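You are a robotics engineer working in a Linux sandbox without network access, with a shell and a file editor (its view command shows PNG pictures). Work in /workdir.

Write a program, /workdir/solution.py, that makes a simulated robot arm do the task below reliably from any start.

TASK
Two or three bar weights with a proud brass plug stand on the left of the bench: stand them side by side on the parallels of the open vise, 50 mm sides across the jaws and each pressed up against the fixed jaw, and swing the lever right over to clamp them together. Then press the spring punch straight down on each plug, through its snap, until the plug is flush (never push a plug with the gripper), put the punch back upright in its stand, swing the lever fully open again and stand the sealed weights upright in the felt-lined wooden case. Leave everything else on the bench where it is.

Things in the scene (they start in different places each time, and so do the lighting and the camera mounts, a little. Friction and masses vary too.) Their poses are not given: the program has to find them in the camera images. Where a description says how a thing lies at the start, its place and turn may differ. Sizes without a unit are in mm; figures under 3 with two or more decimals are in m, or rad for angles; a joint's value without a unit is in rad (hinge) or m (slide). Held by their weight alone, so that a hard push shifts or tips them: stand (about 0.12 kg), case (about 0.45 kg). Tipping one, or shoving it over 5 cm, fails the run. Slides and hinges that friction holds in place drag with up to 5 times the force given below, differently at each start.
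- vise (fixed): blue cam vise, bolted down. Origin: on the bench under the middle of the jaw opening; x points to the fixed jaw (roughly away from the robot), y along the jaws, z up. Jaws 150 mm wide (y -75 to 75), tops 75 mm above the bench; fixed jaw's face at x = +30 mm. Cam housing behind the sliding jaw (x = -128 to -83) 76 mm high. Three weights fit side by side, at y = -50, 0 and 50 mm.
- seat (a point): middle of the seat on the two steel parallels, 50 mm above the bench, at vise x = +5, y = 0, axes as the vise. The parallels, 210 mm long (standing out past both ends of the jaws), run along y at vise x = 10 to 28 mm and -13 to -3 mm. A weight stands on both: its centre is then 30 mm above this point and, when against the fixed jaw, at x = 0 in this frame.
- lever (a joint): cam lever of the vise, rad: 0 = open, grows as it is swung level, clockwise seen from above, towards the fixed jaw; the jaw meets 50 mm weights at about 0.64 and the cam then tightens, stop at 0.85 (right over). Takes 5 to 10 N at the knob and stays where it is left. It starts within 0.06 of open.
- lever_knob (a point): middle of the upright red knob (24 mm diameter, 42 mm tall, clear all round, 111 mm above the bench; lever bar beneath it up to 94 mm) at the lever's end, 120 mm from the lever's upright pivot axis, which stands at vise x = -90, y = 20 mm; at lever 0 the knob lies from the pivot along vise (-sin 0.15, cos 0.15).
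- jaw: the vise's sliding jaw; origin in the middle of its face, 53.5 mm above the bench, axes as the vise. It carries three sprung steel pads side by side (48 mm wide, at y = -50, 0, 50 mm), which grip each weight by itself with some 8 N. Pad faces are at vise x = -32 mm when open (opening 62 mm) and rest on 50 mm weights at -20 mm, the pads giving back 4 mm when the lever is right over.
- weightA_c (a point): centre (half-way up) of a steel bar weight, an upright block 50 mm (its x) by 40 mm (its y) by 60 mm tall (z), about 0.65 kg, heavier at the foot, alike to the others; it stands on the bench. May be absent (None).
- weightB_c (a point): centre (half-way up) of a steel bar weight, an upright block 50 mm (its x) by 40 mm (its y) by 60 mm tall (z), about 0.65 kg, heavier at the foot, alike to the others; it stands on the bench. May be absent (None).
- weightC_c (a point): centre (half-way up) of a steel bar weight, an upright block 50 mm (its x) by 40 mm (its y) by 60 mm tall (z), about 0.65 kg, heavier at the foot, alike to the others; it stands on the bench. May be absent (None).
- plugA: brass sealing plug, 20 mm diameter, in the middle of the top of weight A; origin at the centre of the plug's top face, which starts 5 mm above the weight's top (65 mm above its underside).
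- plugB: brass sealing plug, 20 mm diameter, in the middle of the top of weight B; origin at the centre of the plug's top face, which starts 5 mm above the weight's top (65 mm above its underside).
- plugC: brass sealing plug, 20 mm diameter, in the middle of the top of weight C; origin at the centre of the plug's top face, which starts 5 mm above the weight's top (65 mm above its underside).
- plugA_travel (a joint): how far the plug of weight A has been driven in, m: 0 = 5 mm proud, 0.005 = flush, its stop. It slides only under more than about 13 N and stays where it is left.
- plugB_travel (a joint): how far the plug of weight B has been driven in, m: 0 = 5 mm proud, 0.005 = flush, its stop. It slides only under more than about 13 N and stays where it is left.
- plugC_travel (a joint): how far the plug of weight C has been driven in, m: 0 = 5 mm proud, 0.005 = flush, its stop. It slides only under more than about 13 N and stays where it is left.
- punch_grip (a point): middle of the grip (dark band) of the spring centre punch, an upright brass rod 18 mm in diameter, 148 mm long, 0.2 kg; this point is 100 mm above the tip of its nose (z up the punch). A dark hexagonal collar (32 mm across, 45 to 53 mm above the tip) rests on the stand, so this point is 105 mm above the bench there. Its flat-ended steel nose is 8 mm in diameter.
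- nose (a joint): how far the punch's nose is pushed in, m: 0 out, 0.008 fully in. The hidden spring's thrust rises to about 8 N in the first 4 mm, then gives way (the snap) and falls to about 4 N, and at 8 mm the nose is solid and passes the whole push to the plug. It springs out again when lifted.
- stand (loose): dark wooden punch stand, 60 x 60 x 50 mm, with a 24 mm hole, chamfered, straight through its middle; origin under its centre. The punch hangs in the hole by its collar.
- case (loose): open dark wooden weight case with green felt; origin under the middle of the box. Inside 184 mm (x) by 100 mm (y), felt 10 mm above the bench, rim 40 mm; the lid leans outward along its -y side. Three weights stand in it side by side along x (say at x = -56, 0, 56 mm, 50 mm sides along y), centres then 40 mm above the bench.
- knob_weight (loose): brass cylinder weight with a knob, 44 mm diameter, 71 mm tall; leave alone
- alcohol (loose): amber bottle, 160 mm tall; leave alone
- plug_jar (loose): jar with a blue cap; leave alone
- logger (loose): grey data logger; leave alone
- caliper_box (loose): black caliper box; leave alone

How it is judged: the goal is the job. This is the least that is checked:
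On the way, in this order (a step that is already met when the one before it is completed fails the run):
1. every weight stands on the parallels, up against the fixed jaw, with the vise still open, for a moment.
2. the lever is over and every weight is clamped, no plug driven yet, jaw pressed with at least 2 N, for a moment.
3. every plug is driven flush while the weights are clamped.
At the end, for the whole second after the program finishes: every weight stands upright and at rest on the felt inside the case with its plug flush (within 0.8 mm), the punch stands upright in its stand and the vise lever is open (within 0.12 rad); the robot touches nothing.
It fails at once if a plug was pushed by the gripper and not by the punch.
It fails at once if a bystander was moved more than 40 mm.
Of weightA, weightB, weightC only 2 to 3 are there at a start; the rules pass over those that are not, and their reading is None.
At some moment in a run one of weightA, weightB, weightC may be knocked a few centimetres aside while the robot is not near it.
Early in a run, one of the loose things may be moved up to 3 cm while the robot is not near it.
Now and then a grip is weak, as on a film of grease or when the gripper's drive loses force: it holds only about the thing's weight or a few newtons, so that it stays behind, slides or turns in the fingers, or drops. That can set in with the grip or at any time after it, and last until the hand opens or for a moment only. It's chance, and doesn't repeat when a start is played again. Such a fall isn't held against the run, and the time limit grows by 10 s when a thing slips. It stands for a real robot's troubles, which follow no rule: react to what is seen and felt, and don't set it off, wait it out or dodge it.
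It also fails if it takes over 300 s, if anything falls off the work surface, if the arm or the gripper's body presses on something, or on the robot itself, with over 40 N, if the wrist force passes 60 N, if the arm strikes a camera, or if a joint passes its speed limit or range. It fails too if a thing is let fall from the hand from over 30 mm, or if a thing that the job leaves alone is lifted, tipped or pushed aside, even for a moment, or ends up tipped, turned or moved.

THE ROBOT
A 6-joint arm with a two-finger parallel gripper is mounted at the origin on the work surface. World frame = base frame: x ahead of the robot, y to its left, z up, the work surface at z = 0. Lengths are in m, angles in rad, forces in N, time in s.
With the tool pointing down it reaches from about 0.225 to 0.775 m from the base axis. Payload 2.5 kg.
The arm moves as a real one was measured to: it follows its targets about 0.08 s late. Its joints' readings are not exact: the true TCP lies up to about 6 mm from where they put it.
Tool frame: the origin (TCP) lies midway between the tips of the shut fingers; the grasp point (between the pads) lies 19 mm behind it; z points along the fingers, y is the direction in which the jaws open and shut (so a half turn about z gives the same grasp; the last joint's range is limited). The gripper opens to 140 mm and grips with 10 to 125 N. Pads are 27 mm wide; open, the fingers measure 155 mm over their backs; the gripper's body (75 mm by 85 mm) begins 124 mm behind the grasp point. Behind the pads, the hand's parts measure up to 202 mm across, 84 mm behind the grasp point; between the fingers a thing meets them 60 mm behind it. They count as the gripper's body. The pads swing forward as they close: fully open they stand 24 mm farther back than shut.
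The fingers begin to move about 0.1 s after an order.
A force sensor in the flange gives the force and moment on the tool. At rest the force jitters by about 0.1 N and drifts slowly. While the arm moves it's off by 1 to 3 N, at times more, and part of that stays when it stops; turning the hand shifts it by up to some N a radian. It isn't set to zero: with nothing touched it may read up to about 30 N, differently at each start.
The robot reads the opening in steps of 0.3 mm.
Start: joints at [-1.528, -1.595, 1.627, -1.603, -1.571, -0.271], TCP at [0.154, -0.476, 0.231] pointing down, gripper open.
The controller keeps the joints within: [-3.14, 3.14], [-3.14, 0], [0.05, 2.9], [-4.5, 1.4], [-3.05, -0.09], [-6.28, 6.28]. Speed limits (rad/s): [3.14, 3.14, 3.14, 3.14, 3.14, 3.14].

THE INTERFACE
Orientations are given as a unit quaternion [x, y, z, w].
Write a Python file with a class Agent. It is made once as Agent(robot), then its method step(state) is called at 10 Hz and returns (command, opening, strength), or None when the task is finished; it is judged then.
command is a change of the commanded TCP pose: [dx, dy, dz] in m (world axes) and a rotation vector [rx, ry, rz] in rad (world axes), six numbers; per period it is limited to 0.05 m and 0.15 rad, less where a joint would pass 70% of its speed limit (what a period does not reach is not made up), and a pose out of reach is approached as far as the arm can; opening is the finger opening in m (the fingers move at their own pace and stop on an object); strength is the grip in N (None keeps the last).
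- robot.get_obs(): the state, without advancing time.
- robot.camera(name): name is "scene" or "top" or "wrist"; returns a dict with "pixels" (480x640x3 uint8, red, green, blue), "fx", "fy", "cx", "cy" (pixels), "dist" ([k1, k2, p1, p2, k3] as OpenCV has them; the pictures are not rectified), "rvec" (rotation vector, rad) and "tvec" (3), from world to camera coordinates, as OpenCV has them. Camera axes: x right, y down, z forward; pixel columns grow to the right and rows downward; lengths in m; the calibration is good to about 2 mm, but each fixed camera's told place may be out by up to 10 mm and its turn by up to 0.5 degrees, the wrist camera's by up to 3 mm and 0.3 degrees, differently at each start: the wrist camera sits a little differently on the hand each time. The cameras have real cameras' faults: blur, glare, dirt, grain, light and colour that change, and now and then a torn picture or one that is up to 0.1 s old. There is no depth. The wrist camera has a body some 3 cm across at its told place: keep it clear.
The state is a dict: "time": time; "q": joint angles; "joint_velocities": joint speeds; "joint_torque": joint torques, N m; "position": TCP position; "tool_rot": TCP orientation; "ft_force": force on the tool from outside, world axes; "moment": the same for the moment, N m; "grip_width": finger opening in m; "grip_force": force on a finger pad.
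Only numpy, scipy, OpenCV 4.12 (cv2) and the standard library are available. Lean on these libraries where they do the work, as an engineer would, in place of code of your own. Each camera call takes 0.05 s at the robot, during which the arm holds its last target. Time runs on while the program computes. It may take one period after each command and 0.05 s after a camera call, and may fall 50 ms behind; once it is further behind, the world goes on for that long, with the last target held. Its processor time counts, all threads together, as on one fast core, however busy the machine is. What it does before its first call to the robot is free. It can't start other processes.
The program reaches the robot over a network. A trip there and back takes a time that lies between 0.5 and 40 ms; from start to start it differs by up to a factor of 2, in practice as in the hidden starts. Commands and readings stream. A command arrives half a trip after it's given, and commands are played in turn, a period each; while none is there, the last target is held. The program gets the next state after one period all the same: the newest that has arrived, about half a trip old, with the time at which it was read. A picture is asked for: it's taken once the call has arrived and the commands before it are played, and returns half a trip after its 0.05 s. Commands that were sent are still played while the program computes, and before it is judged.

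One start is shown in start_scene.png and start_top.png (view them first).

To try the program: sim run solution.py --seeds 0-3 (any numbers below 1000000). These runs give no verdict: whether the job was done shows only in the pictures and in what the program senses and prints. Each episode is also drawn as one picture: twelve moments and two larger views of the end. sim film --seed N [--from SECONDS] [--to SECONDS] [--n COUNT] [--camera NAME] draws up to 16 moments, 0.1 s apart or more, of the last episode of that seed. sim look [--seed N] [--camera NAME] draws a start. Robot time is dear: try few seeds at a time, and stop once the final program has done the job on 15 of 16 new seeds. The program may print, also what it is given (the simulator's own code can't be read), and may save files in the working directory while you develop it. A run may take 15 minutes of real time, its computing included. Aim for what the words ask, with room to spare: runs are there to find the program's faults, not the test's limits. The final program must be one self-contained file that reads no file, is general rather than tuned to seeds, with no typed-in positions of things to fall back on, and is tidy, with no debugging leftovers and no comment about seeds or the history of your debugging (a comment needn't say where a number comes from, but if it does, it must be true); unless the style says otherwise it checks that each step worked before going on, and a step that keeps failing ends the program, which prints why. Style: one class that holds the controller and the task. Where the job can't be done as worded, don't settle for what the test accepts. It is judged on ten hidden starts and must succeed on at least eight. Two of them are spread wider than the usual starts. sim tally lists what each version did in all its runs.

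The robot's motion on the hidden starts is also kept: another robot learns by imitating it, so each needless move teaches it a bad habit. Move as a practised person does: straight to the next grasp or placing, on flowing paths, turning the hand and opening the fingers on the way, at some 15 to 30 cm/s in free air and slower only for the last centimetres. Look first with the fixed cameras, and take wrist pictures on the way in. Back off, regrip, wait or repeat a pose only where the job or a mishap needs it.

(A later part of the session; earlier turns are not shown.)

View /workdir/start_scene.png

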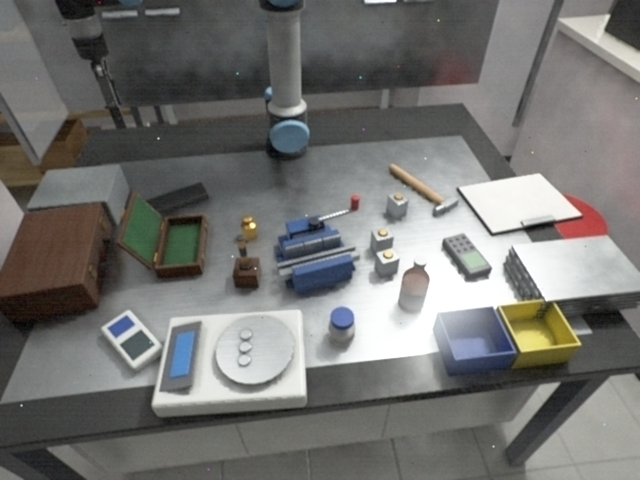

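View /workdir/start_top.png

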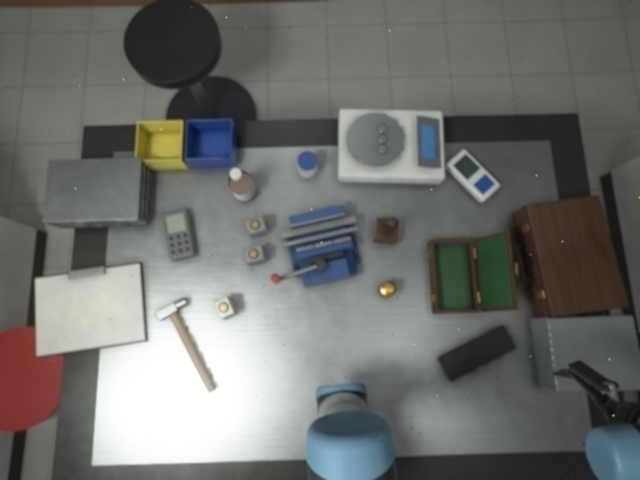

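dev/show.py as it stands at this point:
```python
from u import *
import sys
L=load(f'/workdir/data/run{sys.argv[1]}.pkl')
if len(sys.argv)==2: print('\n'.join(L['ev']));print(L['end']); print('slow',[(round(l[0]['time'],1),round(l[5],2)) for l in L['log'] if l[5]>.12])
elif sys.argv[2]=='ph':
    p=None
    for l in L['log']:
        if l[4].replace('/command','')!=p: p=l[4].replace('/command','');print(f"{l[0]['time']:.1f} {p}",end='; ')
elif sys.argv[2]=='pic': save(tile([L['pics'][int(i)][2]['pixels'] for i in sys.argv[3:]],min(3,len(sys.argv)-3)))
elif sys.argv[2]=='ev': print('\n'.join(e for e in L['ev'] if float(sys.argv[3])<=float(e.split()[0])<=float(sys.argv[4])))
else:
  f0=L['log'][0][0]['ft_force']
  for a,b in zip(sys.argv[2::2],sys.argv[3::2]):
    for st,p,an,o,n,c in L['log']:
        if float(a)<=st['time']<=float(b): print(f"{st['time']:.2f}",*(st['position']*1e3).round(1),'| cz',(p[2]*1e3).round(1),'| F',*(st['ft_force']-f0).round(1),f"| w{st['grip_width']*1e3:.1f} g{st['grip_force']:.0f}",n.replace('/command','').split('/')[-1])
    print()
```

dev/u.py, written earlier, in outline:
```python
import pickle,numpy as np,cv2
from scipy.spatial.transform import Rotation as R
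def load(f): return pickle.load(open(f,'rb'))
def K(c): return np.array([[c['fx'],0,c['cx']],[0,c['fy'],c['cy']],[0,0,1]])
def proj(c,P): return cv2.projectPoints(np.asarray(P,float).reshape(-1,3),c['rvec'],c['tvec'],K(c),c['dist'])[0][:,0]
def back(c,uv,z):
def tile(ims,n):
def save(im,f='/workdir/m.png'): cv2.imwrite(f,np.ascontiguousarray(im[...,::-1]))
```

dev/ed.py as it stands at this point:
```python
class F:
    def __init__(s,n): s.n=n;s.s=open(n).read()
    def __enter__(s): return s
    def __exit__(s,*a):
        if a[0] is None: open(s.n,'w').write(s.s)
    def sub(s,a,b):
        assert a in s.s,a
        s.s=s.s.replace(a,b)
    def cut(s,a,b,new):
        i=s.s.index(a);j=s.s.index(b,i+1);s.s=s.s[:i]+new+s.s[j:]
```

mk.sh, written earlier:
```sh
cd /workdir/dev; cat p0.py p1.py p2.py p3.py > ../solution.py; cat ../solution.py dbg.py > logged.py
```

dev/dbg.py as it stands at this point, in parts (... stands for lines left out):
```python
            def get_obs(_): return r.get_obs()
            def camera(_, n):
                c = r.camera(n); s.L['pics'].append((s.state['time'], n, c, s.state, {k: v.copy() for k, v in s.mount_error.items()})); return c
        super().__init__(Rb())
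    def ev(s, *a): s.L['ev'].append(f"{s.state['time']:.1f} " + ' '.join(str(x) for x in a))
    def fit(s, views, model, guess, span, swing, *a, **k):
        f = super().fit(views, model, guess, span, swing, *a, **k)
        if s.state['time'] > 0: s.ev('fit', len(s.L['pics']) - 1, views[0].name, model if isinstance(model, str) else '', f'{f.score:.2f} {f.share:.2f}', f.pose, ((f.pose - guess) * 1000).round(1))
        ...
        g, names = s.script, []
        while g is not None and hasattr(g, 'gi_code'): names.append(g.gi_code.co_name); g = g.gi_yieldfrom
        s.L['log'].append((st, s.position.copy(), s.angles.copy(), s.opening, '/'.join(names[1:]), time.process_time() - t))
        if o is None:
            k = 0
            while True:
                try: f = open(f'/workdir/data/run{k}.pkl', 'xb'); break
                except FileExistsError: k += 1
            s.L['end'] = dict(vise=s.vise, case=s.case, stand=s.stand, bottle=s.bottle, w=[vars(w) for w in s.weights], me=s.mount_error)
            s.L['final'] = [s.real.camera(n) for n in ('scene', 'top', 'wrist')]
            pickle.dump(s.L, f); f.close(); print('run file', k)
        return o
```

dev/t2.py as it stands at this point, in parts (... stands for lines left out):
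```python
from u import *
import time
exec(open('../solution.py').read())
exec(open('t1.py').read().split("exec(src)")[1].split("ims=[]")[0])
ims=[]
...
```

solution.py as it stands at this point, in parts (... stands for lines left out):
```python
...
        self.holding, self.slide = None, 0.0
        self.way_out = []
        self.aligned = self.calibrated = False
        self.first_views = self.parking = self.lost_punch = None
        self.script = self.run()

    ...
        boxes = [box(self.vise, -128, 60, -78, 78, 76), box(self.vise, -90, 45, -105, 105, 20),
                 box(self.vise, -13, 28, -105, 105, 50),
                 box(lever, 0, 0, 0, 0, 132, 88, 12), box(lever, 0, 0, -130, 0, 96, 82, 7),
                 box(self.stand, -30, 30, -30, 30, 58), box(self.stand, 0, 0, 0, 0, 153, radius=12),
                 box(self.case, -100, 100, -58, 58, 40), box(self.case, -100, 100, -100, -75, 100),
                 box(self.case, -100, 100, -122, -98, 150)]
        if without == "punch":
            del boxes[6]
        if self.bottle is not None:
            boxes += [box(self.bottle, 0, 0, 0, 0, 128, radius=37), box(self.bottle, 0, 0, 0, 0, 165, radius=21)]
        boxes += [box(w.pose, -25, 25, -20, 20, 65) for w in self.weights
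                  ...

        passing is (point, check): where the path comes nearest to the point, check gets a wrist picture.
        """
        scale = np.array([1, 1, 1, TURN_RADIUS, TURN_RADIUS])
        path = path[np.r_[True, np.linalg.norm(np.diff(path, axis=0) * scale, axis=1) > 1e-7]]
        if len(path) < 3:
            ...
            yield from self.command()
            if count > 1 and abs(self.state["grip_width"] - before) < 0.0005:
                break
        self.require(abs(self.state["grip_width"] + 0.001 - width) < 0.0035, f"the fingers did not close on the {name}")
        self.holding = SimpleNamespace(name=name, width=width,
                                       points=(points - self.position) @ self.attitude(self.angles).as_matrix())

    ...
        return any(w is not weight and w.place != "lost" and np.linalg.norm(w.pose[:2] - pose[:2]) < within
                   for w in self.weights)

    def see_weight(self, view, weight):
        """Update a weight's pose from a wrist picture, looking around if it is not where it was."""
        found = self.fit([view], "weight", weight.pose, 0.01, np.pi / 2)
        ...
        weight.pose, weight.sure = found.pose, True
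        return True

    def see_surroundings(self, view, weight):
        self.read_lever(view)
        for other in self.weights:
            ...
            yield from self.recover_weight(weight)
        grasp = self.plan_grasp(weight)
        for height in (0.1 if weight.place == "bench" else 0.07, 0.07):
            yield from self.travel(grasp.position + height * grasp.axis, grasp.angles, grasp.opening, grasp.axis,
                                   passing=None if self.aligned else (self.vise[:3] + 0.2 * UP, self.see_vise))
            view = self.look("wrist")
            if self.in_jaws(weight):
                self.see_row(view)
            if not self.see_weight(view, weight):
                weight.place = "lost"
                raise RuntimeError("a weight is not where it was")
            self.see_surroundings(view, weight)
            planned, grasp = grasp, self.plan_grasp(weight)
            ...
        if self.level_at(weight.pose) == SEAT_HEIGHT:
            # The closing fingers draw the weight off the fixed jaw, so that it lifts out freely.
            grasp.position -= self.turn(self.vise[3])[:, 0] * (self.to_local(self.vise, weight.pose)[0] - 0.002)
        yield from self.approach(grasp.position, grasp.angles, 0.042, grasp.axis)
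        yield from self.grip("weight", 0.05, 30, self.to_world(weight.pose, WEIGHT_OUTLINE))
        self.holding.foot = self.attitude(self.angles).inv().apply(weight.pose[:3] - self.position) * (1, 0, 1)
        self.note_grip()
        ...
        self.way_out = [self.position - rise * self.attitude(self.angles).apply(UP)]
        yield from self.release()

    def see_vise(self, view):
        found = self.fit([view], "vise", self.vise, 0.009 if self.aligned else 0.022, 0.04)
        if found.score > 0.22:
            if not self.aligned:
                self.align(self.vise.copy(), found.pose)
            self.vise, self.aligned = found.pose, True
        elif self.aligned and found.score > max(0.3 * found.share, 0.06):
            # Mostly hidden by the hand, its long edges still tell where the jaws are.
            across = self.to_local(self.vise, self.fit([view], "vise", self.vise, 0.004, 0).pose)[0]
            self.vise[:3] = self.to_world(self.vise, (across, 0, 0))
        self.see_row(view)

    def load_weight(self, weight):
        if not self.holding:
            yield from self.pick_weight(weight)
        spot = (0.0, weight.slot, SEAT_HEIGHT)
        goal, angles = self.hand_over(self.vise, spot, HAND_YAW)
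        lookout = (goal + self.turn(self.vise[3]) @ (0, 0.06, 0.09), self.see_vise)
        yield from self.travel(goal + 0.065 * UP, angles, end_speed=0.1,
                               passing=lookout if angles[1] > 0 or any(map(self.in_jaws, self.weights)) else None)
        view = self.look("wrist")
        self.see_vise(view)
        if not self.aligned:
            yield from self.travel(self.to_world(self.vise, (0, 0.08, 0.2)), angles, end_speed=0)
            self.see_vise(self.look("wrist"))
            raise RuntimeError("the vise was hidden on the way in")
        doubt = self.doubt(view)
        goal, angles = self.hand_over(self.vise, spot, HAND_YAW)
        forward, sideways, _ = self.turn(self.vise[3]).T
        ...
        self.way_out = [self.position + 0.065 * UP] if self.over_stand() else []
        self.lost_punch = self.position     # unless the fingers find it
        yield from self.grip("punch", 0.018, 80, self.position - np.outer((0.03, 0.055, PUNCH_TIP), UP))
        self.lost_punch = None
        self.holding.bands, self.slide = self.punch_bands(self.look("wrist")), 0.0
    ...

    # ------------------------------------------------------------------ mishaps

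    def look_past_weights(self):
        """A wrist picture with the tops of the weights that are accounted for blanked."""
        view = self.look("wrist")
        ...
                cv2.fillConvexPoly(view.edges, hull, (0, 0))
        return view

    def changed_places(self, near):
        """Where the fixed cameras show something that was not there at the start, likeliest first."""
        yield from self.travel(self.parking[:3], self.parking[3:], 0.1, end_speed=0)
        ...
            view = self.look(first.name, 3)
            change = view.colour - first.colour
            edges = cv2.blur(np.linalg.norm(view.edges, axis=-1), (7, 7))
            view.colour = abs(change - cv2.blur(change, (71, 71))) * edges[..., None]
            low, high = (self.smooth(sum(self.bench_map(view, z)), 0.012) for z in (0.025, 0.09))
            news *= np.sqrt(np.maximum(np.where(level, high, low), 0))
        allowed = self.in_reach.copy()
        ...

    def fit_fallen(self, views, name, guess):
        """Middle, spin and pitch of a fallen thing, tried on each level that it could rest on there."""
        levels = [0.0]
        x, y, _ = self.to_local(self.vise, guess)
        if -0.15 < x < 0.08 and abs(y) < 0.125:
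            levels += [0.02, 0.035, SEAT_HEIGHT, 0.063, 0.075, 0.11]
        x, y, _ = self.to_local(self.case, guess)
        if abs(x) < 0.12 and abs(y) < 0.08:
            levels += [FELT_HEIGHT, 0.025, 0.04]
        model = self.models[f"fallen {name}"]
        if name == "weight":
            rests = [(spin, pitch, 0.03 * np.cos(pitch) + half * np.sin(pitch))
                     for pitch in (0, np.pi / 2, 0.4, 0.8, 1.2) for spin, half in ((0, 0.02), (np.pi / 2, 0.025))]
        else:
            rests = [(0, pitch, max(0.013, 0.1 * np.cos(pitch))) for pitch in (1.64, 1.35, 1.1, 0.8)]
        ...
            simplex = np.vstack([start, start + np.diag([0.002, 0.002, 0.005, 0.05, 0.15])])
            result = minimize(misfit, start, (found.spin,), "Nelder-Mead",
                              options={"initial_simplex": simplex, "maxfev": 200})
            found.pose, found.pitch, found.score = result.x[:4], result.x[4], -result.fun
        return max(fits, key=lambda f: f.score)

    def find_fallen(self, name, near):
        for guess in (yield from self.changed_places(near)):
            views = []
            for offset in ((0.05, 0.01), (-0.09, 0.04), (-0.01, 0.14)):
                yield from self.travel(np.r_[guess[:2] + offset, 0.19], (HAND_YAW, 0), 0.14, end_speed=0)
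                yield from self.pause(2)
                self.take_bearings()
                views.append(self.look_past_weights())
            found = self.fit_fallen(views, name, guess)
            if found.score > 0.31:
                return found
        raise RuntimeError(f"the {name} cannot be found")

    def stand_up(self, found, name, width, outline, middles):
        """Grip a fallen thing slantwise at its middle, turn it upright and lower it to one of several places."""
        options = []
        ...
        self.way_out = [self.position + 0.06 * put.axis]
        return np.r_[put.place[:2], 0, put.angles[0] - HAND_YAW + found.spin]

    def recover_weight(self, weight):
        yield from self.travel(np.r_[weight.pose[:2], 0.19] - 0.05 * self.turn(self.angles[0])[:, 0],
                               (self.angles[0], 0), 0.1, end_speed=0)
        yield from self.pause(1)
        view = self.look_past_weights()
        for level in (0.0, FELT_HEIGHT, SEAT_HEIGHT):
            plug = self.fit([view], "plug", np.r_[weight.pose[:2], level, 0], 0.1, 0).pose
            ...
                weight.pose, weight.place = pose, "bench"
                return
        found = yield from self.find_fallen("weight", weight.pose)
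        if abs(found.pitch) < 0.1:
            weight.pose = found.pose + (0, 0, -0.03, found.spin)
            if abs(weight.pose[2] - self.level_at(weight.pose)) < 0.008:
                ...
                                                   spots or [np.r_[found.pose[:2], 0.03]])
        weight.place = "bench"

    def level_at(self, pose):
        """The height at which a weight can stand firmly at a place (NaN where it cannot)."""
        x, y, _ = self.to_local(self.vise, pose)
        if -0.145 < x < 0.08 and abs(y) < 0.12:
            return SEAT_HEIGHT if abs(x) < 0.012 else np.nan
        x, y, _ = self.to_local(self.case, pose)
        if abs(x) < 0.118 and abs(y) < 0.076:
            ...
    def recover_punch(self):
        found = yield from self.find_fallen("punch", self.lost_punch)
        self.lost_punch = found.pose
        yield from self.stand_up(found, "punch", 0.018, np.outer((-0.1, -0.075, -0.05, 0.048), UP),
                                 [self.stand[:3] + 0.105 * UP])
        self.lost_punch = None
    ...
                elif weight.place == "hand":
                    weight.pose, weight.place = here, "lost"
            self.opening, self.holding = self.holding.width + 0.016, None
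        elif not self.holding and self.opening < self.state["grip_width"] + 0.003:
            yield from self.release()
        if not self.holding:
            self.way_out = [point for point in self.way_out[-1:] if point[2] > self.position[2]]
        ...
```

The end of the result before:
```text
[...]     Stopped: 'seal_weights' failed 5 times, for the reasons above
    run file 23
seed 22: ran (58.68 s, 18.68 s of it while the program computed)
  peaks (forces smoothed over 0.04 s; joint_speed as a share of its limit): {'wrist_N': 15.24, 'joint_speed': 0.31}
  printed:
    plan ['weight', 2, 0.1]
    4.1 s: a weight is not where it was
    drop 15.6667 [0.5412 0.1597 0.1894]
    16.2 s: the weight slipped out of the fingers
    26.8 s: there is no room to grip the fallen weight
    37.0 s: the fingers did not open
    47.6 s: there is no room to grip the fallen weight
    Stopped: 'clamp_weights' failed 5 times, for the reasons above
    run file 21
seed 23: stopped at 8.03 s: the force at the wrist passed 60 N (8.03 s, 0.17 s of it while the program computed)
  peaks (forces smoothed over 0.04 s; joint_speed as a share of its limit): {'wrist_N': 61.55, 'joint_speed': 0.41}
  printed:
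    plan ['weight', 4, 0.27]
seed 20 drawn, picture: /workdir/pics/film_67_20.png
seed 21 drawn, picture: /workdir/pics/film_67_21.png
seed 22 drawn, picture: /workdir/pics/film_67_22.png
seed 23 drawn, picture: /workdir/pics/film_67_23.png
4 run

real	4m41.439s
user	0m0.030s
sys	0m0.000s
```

```bash
cd /workdir; sim film --seed 23 --from 2.4 --to 8.03 --n 12 --camera wrist; cd dev; python3 show.py 21 ev 0 4.2; for k in 21 22 23; do python3 show.py $k | grep -e fallen -e choice | cut -c1-260; done; python3 -c "
from u import *
ims=[]
for k in (21,22,23):
  L=load(f'../data/run{k}.pkl');i=int([e for e in L['ev'] if 'fallen' in e][0].split()[2]);ims+=[L['pics'][j][2]['pixels'] for j in (i-2,i)]+[L['final'][1]['pixels'] if k>21 else L['pics'][7][2]['pixels']]
save(tile(ims,3))"
```

View /workdir/m.png

View /workdir/pics/film_67_23.png

```text
picture: /workdir/pics/part_1_23.png
0.0 grasp [-0.6386  0.    ] 0.074 room 0.0083 cost -0.0
0.0 grasp [-1.1602  0.    ] 0.074 room 0.0314 cost -1.9
0.0 grasp [-1.3863  0.    ] 0.074 room 0.0496 cost -2.1
0.0 grasp [-1.3863  0.    ] 0.074 room 0.0496 cost -2.1
3.0 fit 6 wrist vise 0.53 0.65 [0.6106 0.0442 0.     0.2095] [12.8  6.1  0.  28. ]
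3.0 row 6 0 53:0.22 3:0.08 -40:0.07 91:0.01 moved [0, 0, 0]
4.1 fit 7 wrist weight 0.21 1.00 [0.434  0.3369 0.     1.822 ] [ -11.7    4.3    0.  1637.6]
4.1 fit 7 wrist plug 0.49 1.00 [0.496  0.2473 0.     0.1845] [ 50.2 -85.3   0.    0. ]
4.1 fit 7 wrist weight 0.60 1.00 [0.4945 0.2505 0.     0.5381] [ -1.5   3.2   0.  353.6]
26.8 fallen 24 [0.615 0.07  0.    0.   ] namespace(pose=array([ 0.6022,  0.0763,  0.0273, -1.3184]), score=np.float64(0.3622691139124014), share=np.float64(1.0), spin=1.5707963267948966, pitch=np.float64(1.6000062587406279)) 9.212425046
26.8 choice namespace(position=array([0.6022, 0.0763, 0.0413]), opening=0.052000000000000005, side=1, angles=array([-2.8892,  0.5   ]), cost=np.float64(190.6229412761313), axis=array([0.4642, 0.1197, 0.8776]), room=np.float32(-0.03950196))
47.6 fallen 34 [0.615 0.075 0.    0.   ] namespace(pose=array([ 0.6023,  0.0753,  0.0282, -1.3315]), score=np.float64(0.3616137032056957), share=np.float64(1.0), spin=1.5707963267948966, pitch=np.float64(1.601187304548)) 9.445108682999999
47.6 choice namespace(position=array([0.6023, 0.0753, 0.0422]), opening=0.052000000000000005, side=1, angles=array([-2.9023,  0.5006]), cost=np.float64(185.59227359121877), axis=array([0.4663, 0.1138, 0.8773]), room=np.float32(-0.03861131))
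40.6 fallen 31 [ 0.5075 -0.0025  0.      0.    ] namespace(pose=array([ 0.5147, -0.0404,  0.124 ,  2.8743]), score=np.float64(0.24926692238789785), share=np.float64(0.8333333333333334), spin=0, pitch=np.float64(0.8168405116088197)) 19.488881358
64.5 fallen 34 [ 0.4775 -0.19    0.      0.    ] namespace(pose=array([ 0.5187, -0.1888,  0.0116, -1.3213]), score=np.float64(0.34151642992605574), share=np.float64(1.0), spin=0, pitch=np.float64(1.6089155857958104)) 1.8675403609999996
64.5 choice namespace(position=array([ 0.5187, -0.1888,  0.0116]), opening=0.03, side=1, angles=array([-2.8921,  0.5045]), cost=np.float64(29.55833461015545), axis=array([0.4684, 0.1193, 0.8754]), room=np.float32(-0.009251286))
75.5 fallen 43 [ 0.52   -0.1825  0.      0.    ] namespace(pose=array([ 0.5184, -0.189 ,  0.0106, -1.3182]), score=np.float64(0.3532063500025568), share=np.float64(1.0), spin=0, pitch=np.float64(1.6148448922968266)) 1.947368431000001
75.5 choice namespace(position=array([ 0.5184, -0.189 ,  0.0106]), opening=0.03, side=1, angles=array([-2.889 ,  0.5074]), cost=np.float64(29.583301612769752), axis=array([0.4705, 0.1214, 0.874 ]), room=np.float32(-0.009262282))
43.8 fallen 34 [ 0.495 -0.03   0.     0.   ] namespace(pose=array([ 0.4984,  0.    ,  0.0982, -0.3627]), score=np.float64(0.3018537396808349), share=np.float64(0.9052287581699346), spin=0, pitch=np.float64(1.2980478292785183)) 19.312423408
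66.8 fallen 37 [0.52  0.025 0.    0.   ] namespace(pose=array([ 0.4988, -0.0009,  0.1001, -0.3699]), score=np.float64(0.25208931224501246), share=np.float64(0.788235294117647), spin=0, pitch=np.float64(1.2765029235279528)) 18.865348731
88.1 fallen 40 [ 0.51 -0.09  0.    0.  ] namespace(pose=array([ 0.486 , -0.0272,  0.1056,  2.7545]), score=np.float64(0.2527398738985747), share=np.float64(1.0), spin=0, pitch=np.float64(0.8513440861521003)) 18.56775356
117.0 fallen 49 [ 0.495 -0.03   0.     0.   ] namespace(pose=array([ 0.4983, -0.0004,  0.0998, -0.365 ]), score=np.float64(0.2968479352062441), share=np.float64(0.9052287581699346), spin=0, pitch=np.float64(1.3121534532198602)) 18.63735966600001
140.1 fallen 52 [0.52  0.025 0.    0.   ] namespace(pose=array([ 0.4941,  0.001 ,  0.0856, -0.4747]), score=np.float64(0.23595659056007467), share=np.float64(0.8039215686274509), spin=0, pitch=np.float64(1.110961981197601)) 19.072634058000006
163.1 fallen 55 [ 0.51 -0.09  0.    0.  ] namespace(pose=array([ 0.4915, -0.0282,  0.133 ,  2.8115]), score=np.float64(0.2624161123015087), share=np.float64(0.9204545454545454), spin=0, pitch=np.float64(0.7160485318224061)) 19.688153817
```

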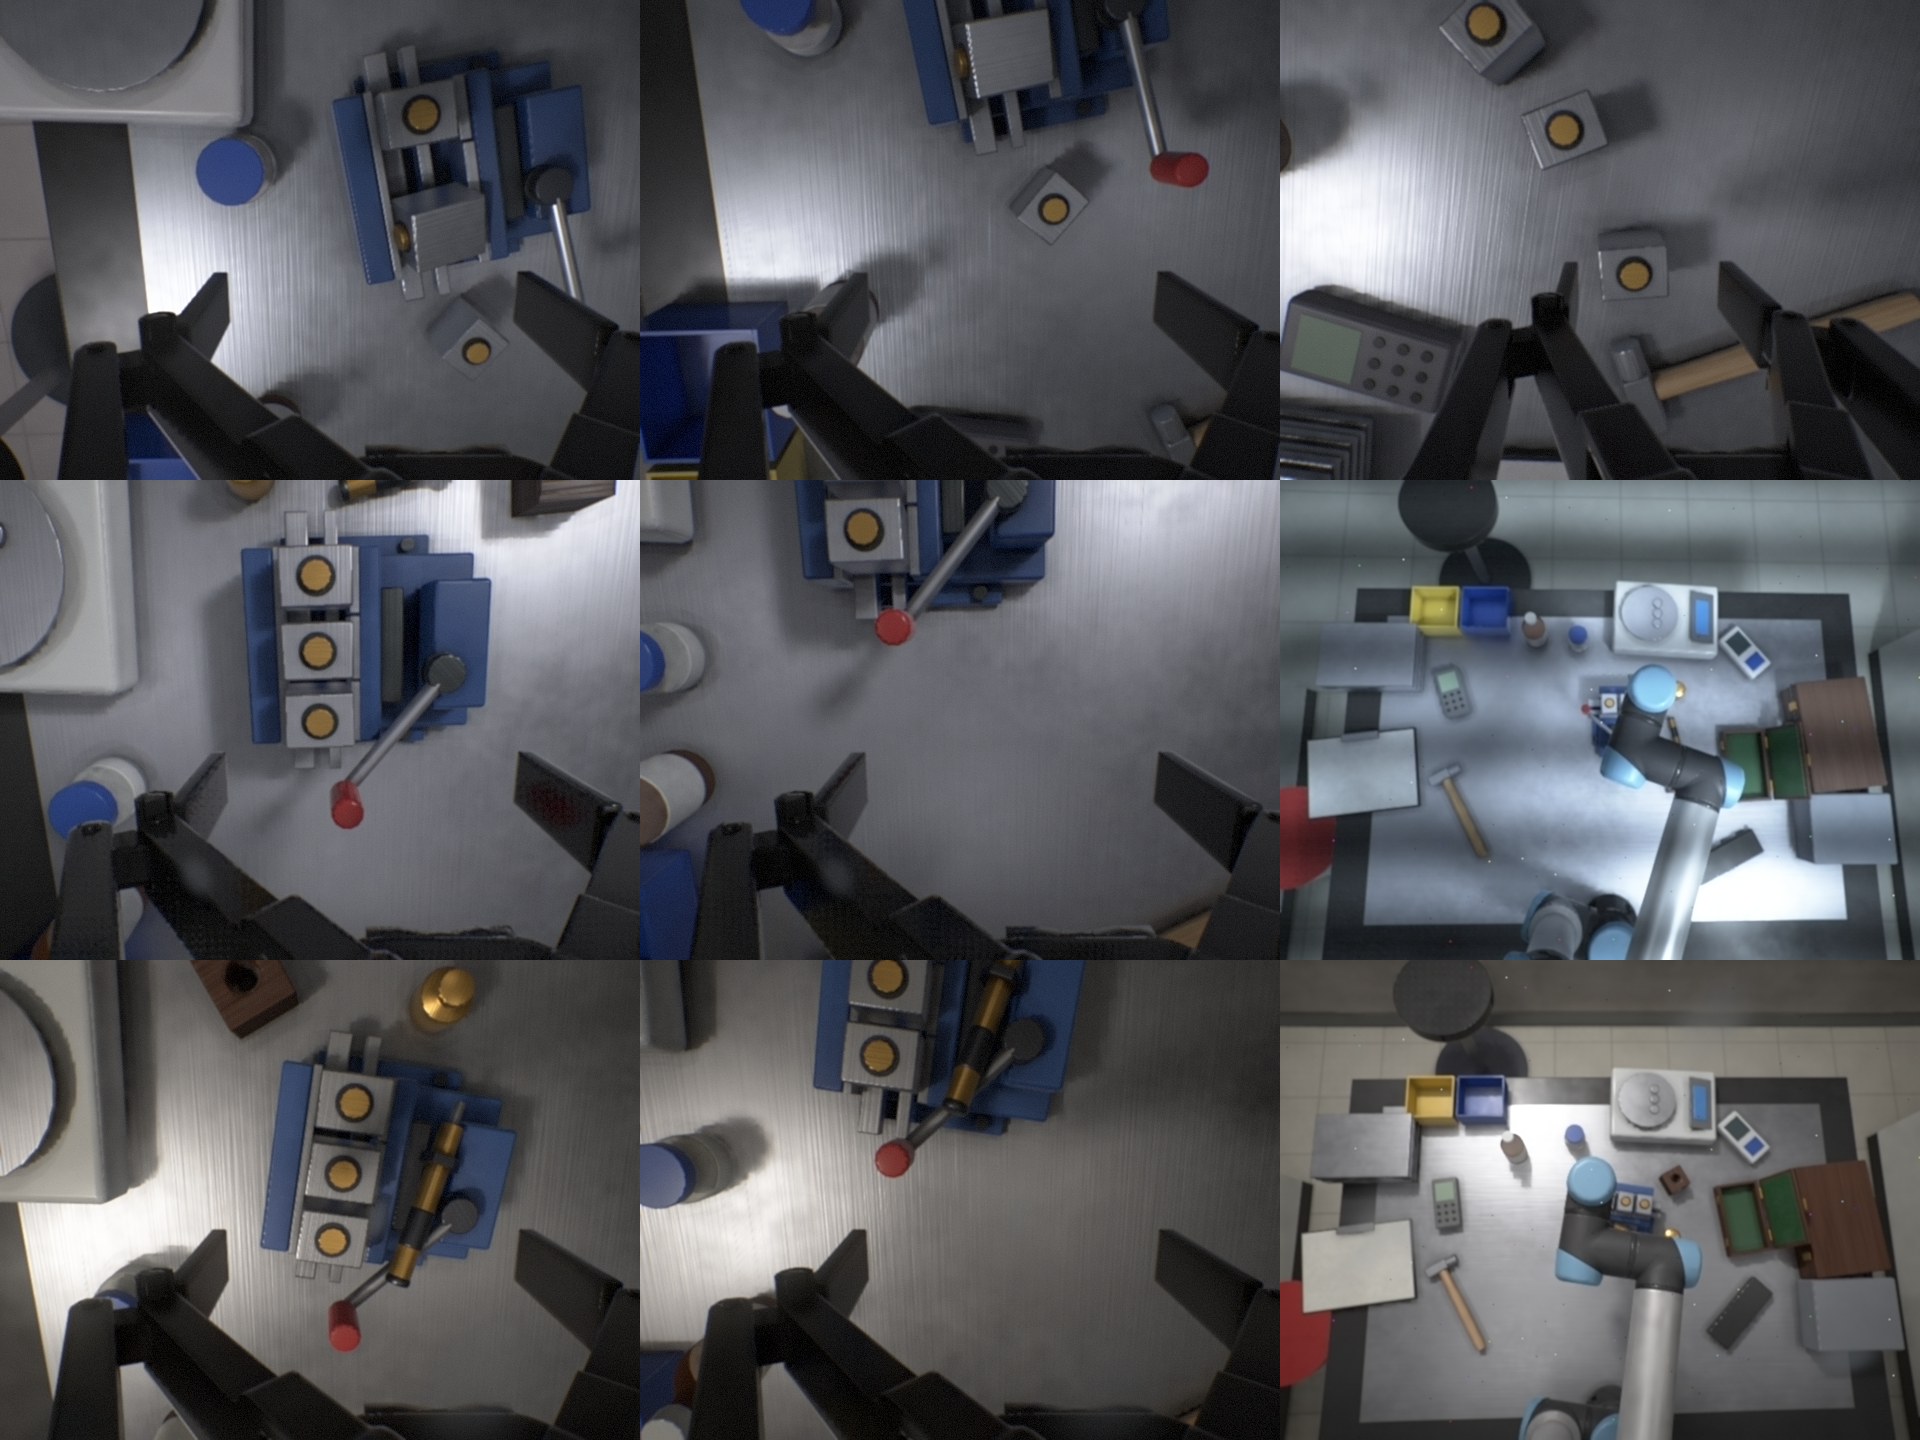

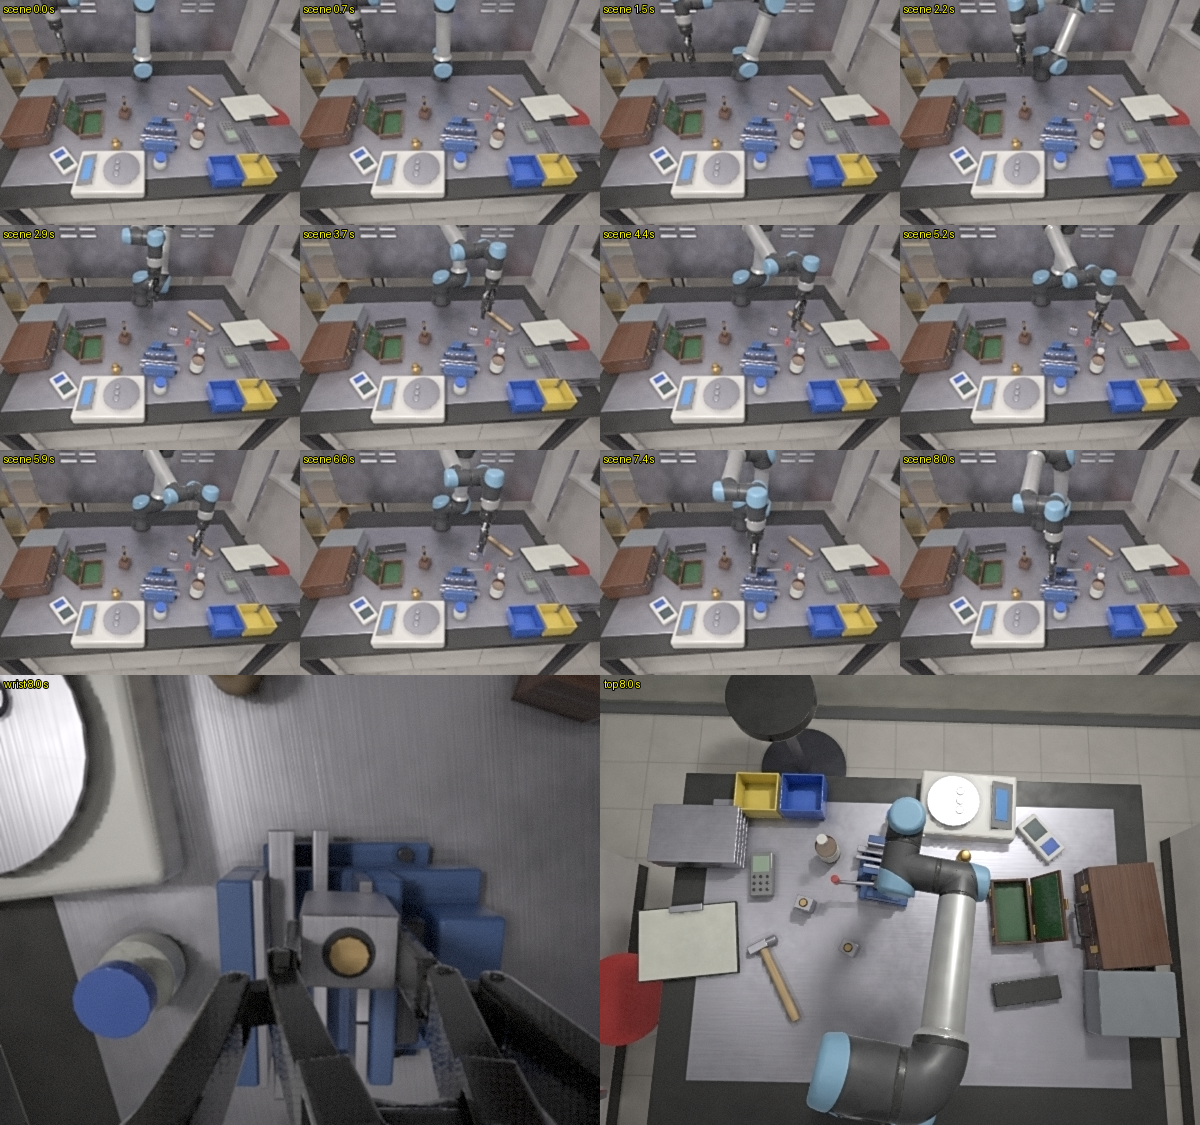

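```bash
cd /workdir/dev; python3 - <<'E'
from ed import F
with F('p2.py') as f:
    f.sub("[1, 1, 1, TURN_RADIUS, TURN_RADIUS]","[1, 1, 1, TURN_RADIUS, LEAN_RADIUS]")
with F('p3.py') as f:
    f.sub("grasp.axis,\n                                   passing=None if self.aligned else (self.vise[:3] + 0.2 * UP, self.see_vise))\n","grasp.axis)\n")
    f.cut("    def see_weight(","    def see_surroundings",'''    def without_weights(self, view, but=None):
        """A picture with the plugs of the weights that are accounted for blanked."""
        view = SimpleNamespace(**{**vars(view), "edges": view.edges.copy()})
        for weight in self.weights:
            if weight is not but and weight.place != "lost":
                ring = self.project(view, self.to_world(weight.pose, self.circle(22, 60)[:, :3]))
                cv2.fillConvexPoly(view.edges, ring.astype(np.int32), (0, 0))
        return view

    def seek_weight(self, view, weight, guess, span):
        """The best fit of an upright weight, other than the known ones, in a wide area."""
        rest = self.without_weights(view, weight)
        tiles = np.mgrid[-1:2, -1:2].reshape(2, -1).T * span * 2 / 3
        plug = max((self.fit([rest], "plug", guess + np.r_[tile, 0, 0], span / 3, 0, rounds=2) for tile in tiles),
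                   key=lambda f: f.score)
        return self.fit([view], "weight", plug.pose, 0.003, np.pi / 2)

    def see_weight(self, view, weight):
        """Update a weight's pose from a wrist picture, allowing for a knock; say whether it was found."""
        found = self.seek_weight(view, weight, weight.pose, 0.09 if weight.place == "bench" else 0.045)
        if found.score < 0.4:
            found = max(found, self.fit([view], "weight", weight.pose, 0.012, np.pi / 2), key=lambda f: f.score)
        if found.score < 0.27 or self.taken(found.pose, weight):
            return False
        if not self.aligned and np.linalg.norm(found.pose[:2] - weight.pose[:2]) < 0.016:
            self.align(weight.pose.copy(), found.pose)
        weight.pose, weight.sure = found.pose, True
        return True

''')
    f.cut("    def see_vise","        doubt = self.doubt(view)",'''    def see_vise(self, view):
        """Update the vise, searching widely enough that one parallel cannot pass for the other."""
        found = self.fit([view], "vise", self.vise, 0.028, 0.04)
        if found.score > 0.22 and not self.aligned:
            self.align(self.vise.copy(), found.pose)
            self.vise, self.aligned = found.pose, True
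        elif found.score > (0.22 if np.linalg.norm(found.pose[:2] - self.vise[:2]) < 0.008 else 0.3):
            self.vise = found.pose
        self.see_row(view)

    def load_weight(self, weight):
        if not self.holding:
            yield from self.pick_weight(weight)
        spot = (0.0, weight.slot, SEAT_HEIGHT)
        goal, angles = self.hand_over(self.vise, spot, HAND_YAW)
        slant = self.turn(self.vise[3]) @ (0, 0.8, 0.6)
        if angles[1] > 0 or not self.aligned:
            # Coming in from the side keeps the hand from hiding the vise.
            yield from self.travel(goal + 0.055 * UP + 0.06 * slant, angles, axis=slant, end_speed=0.13)
        else:
            yield from self.travel(goal + 0.065 * UP, angles, end_speed=0.1,
                                   passing=(goal + 0.05 * UP + 0.07 * slant, self.see_row))
        view = self.look("wrist")
        self.see_vise(view)
        self.require(self.aligned, "the vise is not in the wrist picture")
''')
    f.cut("    def look_past_weights","    def changed_places","")
    f.sub("views.append(self.look_past_weights())",'views.append(self.without_weights(self.look("wrist")))')
    f.cut("        view = self.look_past_weights()","                return\n",'''        view = self.look("wrist")
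        for level in (0.0, FELT_HEIGHT, SEAT_HEIGHT):
            found = self.seek_weight(view, weight, np.r_[weight.pose[:2], level, 0], 0.12)
            if found.score > 0.44 and self.level_at(found.pose) == level and not self.taken(found.pose, weight):
                weight.pose, weight.place = found.pose, "bench"
''')
    f.sub("def changed_places(self, near)","def changed_places(self, name, near)")
    f.sub("self.changed_places(near)","self.changed_places(name, near)")
    f.sub('''            view.colour = abs(change - cv2.blur(change, (71, 71))) * edges[..., None]
''','''            change -= cv2.blur(change, (71, 71))
            if name == "punch":
                warmth = view.colour[..., 0] - view.colour[..., 2]
                edges *= np.clip(warmth - np.median(warmth), 0.02, 0.3)
            view.colour = abs(change) * edges[..., None]
''')
    f.cut("        levels = [0.0]\n","        x, y, _ = self.to_local(self.case",'''        x, y, _ = self.to_local(self.vise, guess)
        levels = [] if -0.11 < x < 0.045 and abs(y) < 0.065 else [0.0]
        if -0.15 < x < 0.08 and abs(y) < 0.125:
            levels += [0.02, 0.035] * len(levels) + [SEAT_HEIGHT, 0.063, 0.075, 0.11]
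''')
    f.sub("for pitch in (0, np.pi / 2, 0.4, 0.8, 1.2)","for pitch in np.linspace(0, np.pi / 2, 6)")
    f.sub("((0.05, 0.01), (-0.09, 0.04), (-0.01, 0.14))","((0.06, 0.0), (-0.09, 0.02), (-0.015, 0.11))")
    f.sub("offset, 0.19], (HAND","offset, 0.21], (HAND")
    f.sub('''-result.fun
''','''-result.fun
            if name == "punch":
                along = np.outer((-0.07, -0.03, 0.03), (0, np.sin(found.pitch), np.cos(found.pitch)))
                brass = np.median([self.brassiness(view, self.to_world(found.pose, along)) for view in views], 0)
                found.score += 0.4 * np.clip(brass, 0, 0.3).mean() - 0.05
''')
    f.cut("    def stand_up","    def recover_weight",'''    def shift_fallen(self, found, name, stands):
        """Grip a fallen thing slantwise at its middle and stand it with its middle at one of several points.

        Where the hand has no room to lean, the thing is only laid on a free part of the bench.
        Updates found, and says whether the thing now stands.
        """
        if name == "punch":
            width, height, outline = 0.018, 0.013, np.outer((-0.1, -0.075, -0.05, 0.048), UP)
        else:
            (width, height), outline = (0.04, 0.025) if found.spin else (0.05, 0.02), WEIGHT_OUTLINE - 0.03 * UP
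        options = []
        for side in (1, -1):
            yaw = HAND_YAW + self.wrap(found.pose[3] + (side < 0) * np.pi, 2 * np.pi)
            for lean in np.linspace(-0.6, 1.0, 9):
                for rise, room in ((0, 0.024), (0, 0.012), (0.008, 0.012), (0.014, 0.012)):
                    options.append(SimpleNamespace(
                        position=found.pose[:3] + rise * (name == "weight") * UP, opening=width + room, side=side,
                        angles=np.array([yaw, side * lean]), upright=found.pitch - lean < 1.05,
                        cost=abs(yaw - HAND_YAW) + 5 * abs(lean - found.pitch / 2) + 100 * rise - 30 * room))
        grasp = self.choose_grasp(options, self.obstacles(name))
        self.require(grasp.room > -0.004, f"there is no room to grip the fallen {name}")
        yield from self.travel(grasp.position + 0.07 * grasp.axis, grasp.angles, grasp.opening, grasp.axis, name)
        yield from self.approach(grasp.position + 0.009 * UP, grasp.angles, 0.04, grasp.axis, CREEP)
        yield from self.touch_down(0.018 if name == "punch" else 0.01, 0.002)
        lying = Rotation.from_euler("zxz", (found.spin, -found.pitch, found.pose[3]))
        yield from self.grip(name, width, 80, found.pose[:3] + lying.apply(outline))
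        self.holding.slantwise = True
        self.way_out = [self.position + 0.04 * UP]
        middle = self.rotation.inv().apply(found.pose[:3] - self.position) * (1, 0, 1)
        pitch = 0.0 if grasp.upright else np.pi / 2
        options = []
        for place in stands if grasp.upright else self.free_spots(height):
            for yaw in HAND_YAW + np.linspace(-np.pi, np.pi, 13):
                angles = np.array([yaw, grasp.angles[1] + grasp.side * (pitch - found.pitch)])
                options.append(SimpleNamespace(position=place - self.attitude(angles).apply(middle), angles=angles,
                                               opening=width + 0.016, place=place, cost=abs(yaw - self.angles[0])))
        put = self.choose_grasp(options, self.obstacles("stand" if name == "punch" and grasp.upright else name))
        doubt = 0.05 if name == "punch" and grasp.upright else 0.015
        yield from self.travel(put.position + 0.075 * UP, put.angles, without=name)
        yield from self.approach(put.position + doubt * UP, put.angles, 0.01, end_speed=CREEP)
        yield from self.touch_down(doubt + 0.015)
        yield from self.let_go(0.06)
        found.pose, found.pitch = np.r_[put.place, found.pose[3] + put.angles[0] - grasp.angles[0]], pitch
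        return grasp.upright

    def stand_up(self, found, name, stands):
        self.require((yield from self.shift_fallen(found, name, stands))
                     or (yield from self.shift_fallen(found, name, stands)), f"the {name} cannot be stood up")

    def free_spots(self, height):
        """Points above the places that weights have been taken from."""
        spots = [w.start[:3] + height * UP for w in self.weights if not self.taken(w.start, None, 0.055)]
        self.require(spots, "no free place is known on the bench")
        return spots

''')
    f.cut("        if abs(found.pitch) < 0.1:","    def level_at",'''        if abs(found.pitch) > 0.1:
            weight.pose = found.pose
            yield from self.stand_up(found, "weight", self.free_spots(0.03))
        weight.pose, weight.place = found.pose + (0, 0, -0.03, found.spin), "bench"
        if abs(weight.pose[2] - self.level_at(weight.pose)) < 0.008:
            weight.pose[2] = self.level_at(weight.pose)

''')
    f.cut('''        yield from self.stand_up(found, "punch"''',"        self.lost_punch = None",'''        yield from self.stand_up(found, "punch", [self.stand[:3] + 0.105 * UP])
''')
    f.sub('''elif not self.holding and self.opening < self.state["grip_width"] + 0.003:
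            yield from self.release()''','''elif self.holding and self.holding.slantwise:
            yield from self.touch_down(self.position[2])
            yield from self.let_go(0.06)''')
with F('p2.py') as f:
    f.sub('''        self.require(abs(self.state["grip_width"] + 0.001 - width) < 0.0035, f"the fingers did not close on the {name}")
''','''        if abs(self.state["grip_width"] + 0.001 - width) > 0.0035:
            yield from self.release(0.02)
            raise RuntimeError(f"the fingers did not close on the {name}")
''')
    f.sub("SimpleNamespace(name=name, width=width,","SimpleNamespace(name=name, width=width, slantwise=False,")
    f.sub('''                 box(self.stand, -30, 30, -30, 30, 58), box(self.stand, 0, 0, 0, 0, 153, radius=12),
''','')
    f.sub('''        if without == "punch":
            del boxes[6]
''','''        if without != "stand":
            boxes.append(box(self.stand, -30, 30, -30, 30, 55))
        if without not in ("stand", "punch"):
            boxes.append(box(self.stand, 0, 0, 0, 0, 153, radius=12))
''')
with F('dbg.py') as f:
    f.cut("        if o is None:\n","            s.L['end']","        if o is None or np.linalg.norm(st['ft_force'] - s.free_force) > 38 or len(s.L['log']) < 2:\n            k = s.k; f = open(f'/workdir/data/run{k}.pkl', 'wb')\n")
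    f.sub("for n in ('scene', 'top', 'wrist')]","for n in ('scene', 'top', 'wrist') if o is None]")
    f.sub("; print('run file', k)","")
    f.sub("        super().__init__(Rb())\n",'''        super().__init__(Rb()); s.k = 0
        while True:
            try: open(f'/workdir/data/run{s.k}.pkl', 'xb').close(); break
            except FileExistsError: s.k += 1
        print('run file', s.k); s.txt = open(f'/workdir/data/run{s.k}.txt', 'w', buffering=1)
''')
    f.sub("for x in a))\n","for x in a)); s.txt.write(s.L['ev'][-1] + '\\n')\n")
E
sh mk.sh; cat > t3.py <<'E'
from u import *
import time
exec(open('../solution.py').read())
class Rb:
    def camera(s,n): return s.c
def setup(k):
  L=load(f'../data/run{k}.pkl');a=Agent(Rb());e=L['end']
  a.vise,a.case,a.stand,a.bottle,a.mount_error=e['vise'],e['case'],e['stand'],e['bottle'],e['me'];a.weights=[SimpleNamespace(**w) for w in e['w']];a.aligned=True
  def view(i): a.robot.c=L['pics'][i][2];a.state=L['pics'][i][3];return a.look(L['pics'][i][1])
  return L,a,view
if __name__=='__main__':
  L,a,view=setup(21);a.weights=[];print(a.seek_weight(view(7),None,np.array([.4457,.3326,0,.18]),.03))
  ims=[]
  for k,i,n,g in ((21,24,'weight',(.615,.07)),(22,34,'punch',(.4775,-.19)),(22,31,'punch',(.5075,0)),(23,34,'punch',(.495,-.03)),(20,28,'weight',(.6425,.1475)),(18,17,'weight',(.5225,.165))):
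    L,a,view=setup(k);V=[a.without_weights(view(j)) for j in (i-2,i-1,i)];t=time.time();f=a.fit_fallen(V,n,np.r_[g,0,0]);print(k,f.pose,f.spin,round(f.pitch,2),round(f.score,2),round(time.time()-t,1))
    im=L['pics'][i-2][2]['pixels'].copy()
    for p in a.project(V[0],a.to_world(f.pose,a.tipped(a.models['fallen '+n],f.spin,f.pitch)[::1 if n=='weight' else 3,:3])): cv2.circle(im,tuple(p.round().astype(int).tolist()),1,(255,0,0),-1)
    ims.append(im)
  save(tile(ims,3))
E
OPENBLAS_NUM_THREADS=1 python3 t3.py
```

View /workdir/m.png

```text
namespace(pose=array([0.429 , 0.341 , 0.    , 0.2712]), score=np.float64(0.49993904113769533), share=np.float64(1.0))
21 [ 0.6123  0.0318  0.0752 -1.3503] 0 1.59 0.35 8.7
22 [ 0.5187 -0.1888  0.0116 -1.3213] 0 1.61 0.41 2.1
22 [ 0.5259 -0.0244  0.1326  2.8236] 0 0.77 0.2 15.7
23 [ 0.4984  0.      0.0982 -0.3627] 0 1.3 0.37 14.2
20 [ 0.6451  0.1349  0.0807 -3.0625] 0 -0.01 0.47 8.1
18 [0.5598 0.1425 0.0295 2.8637] 0 0.05 0.43 1.5
```

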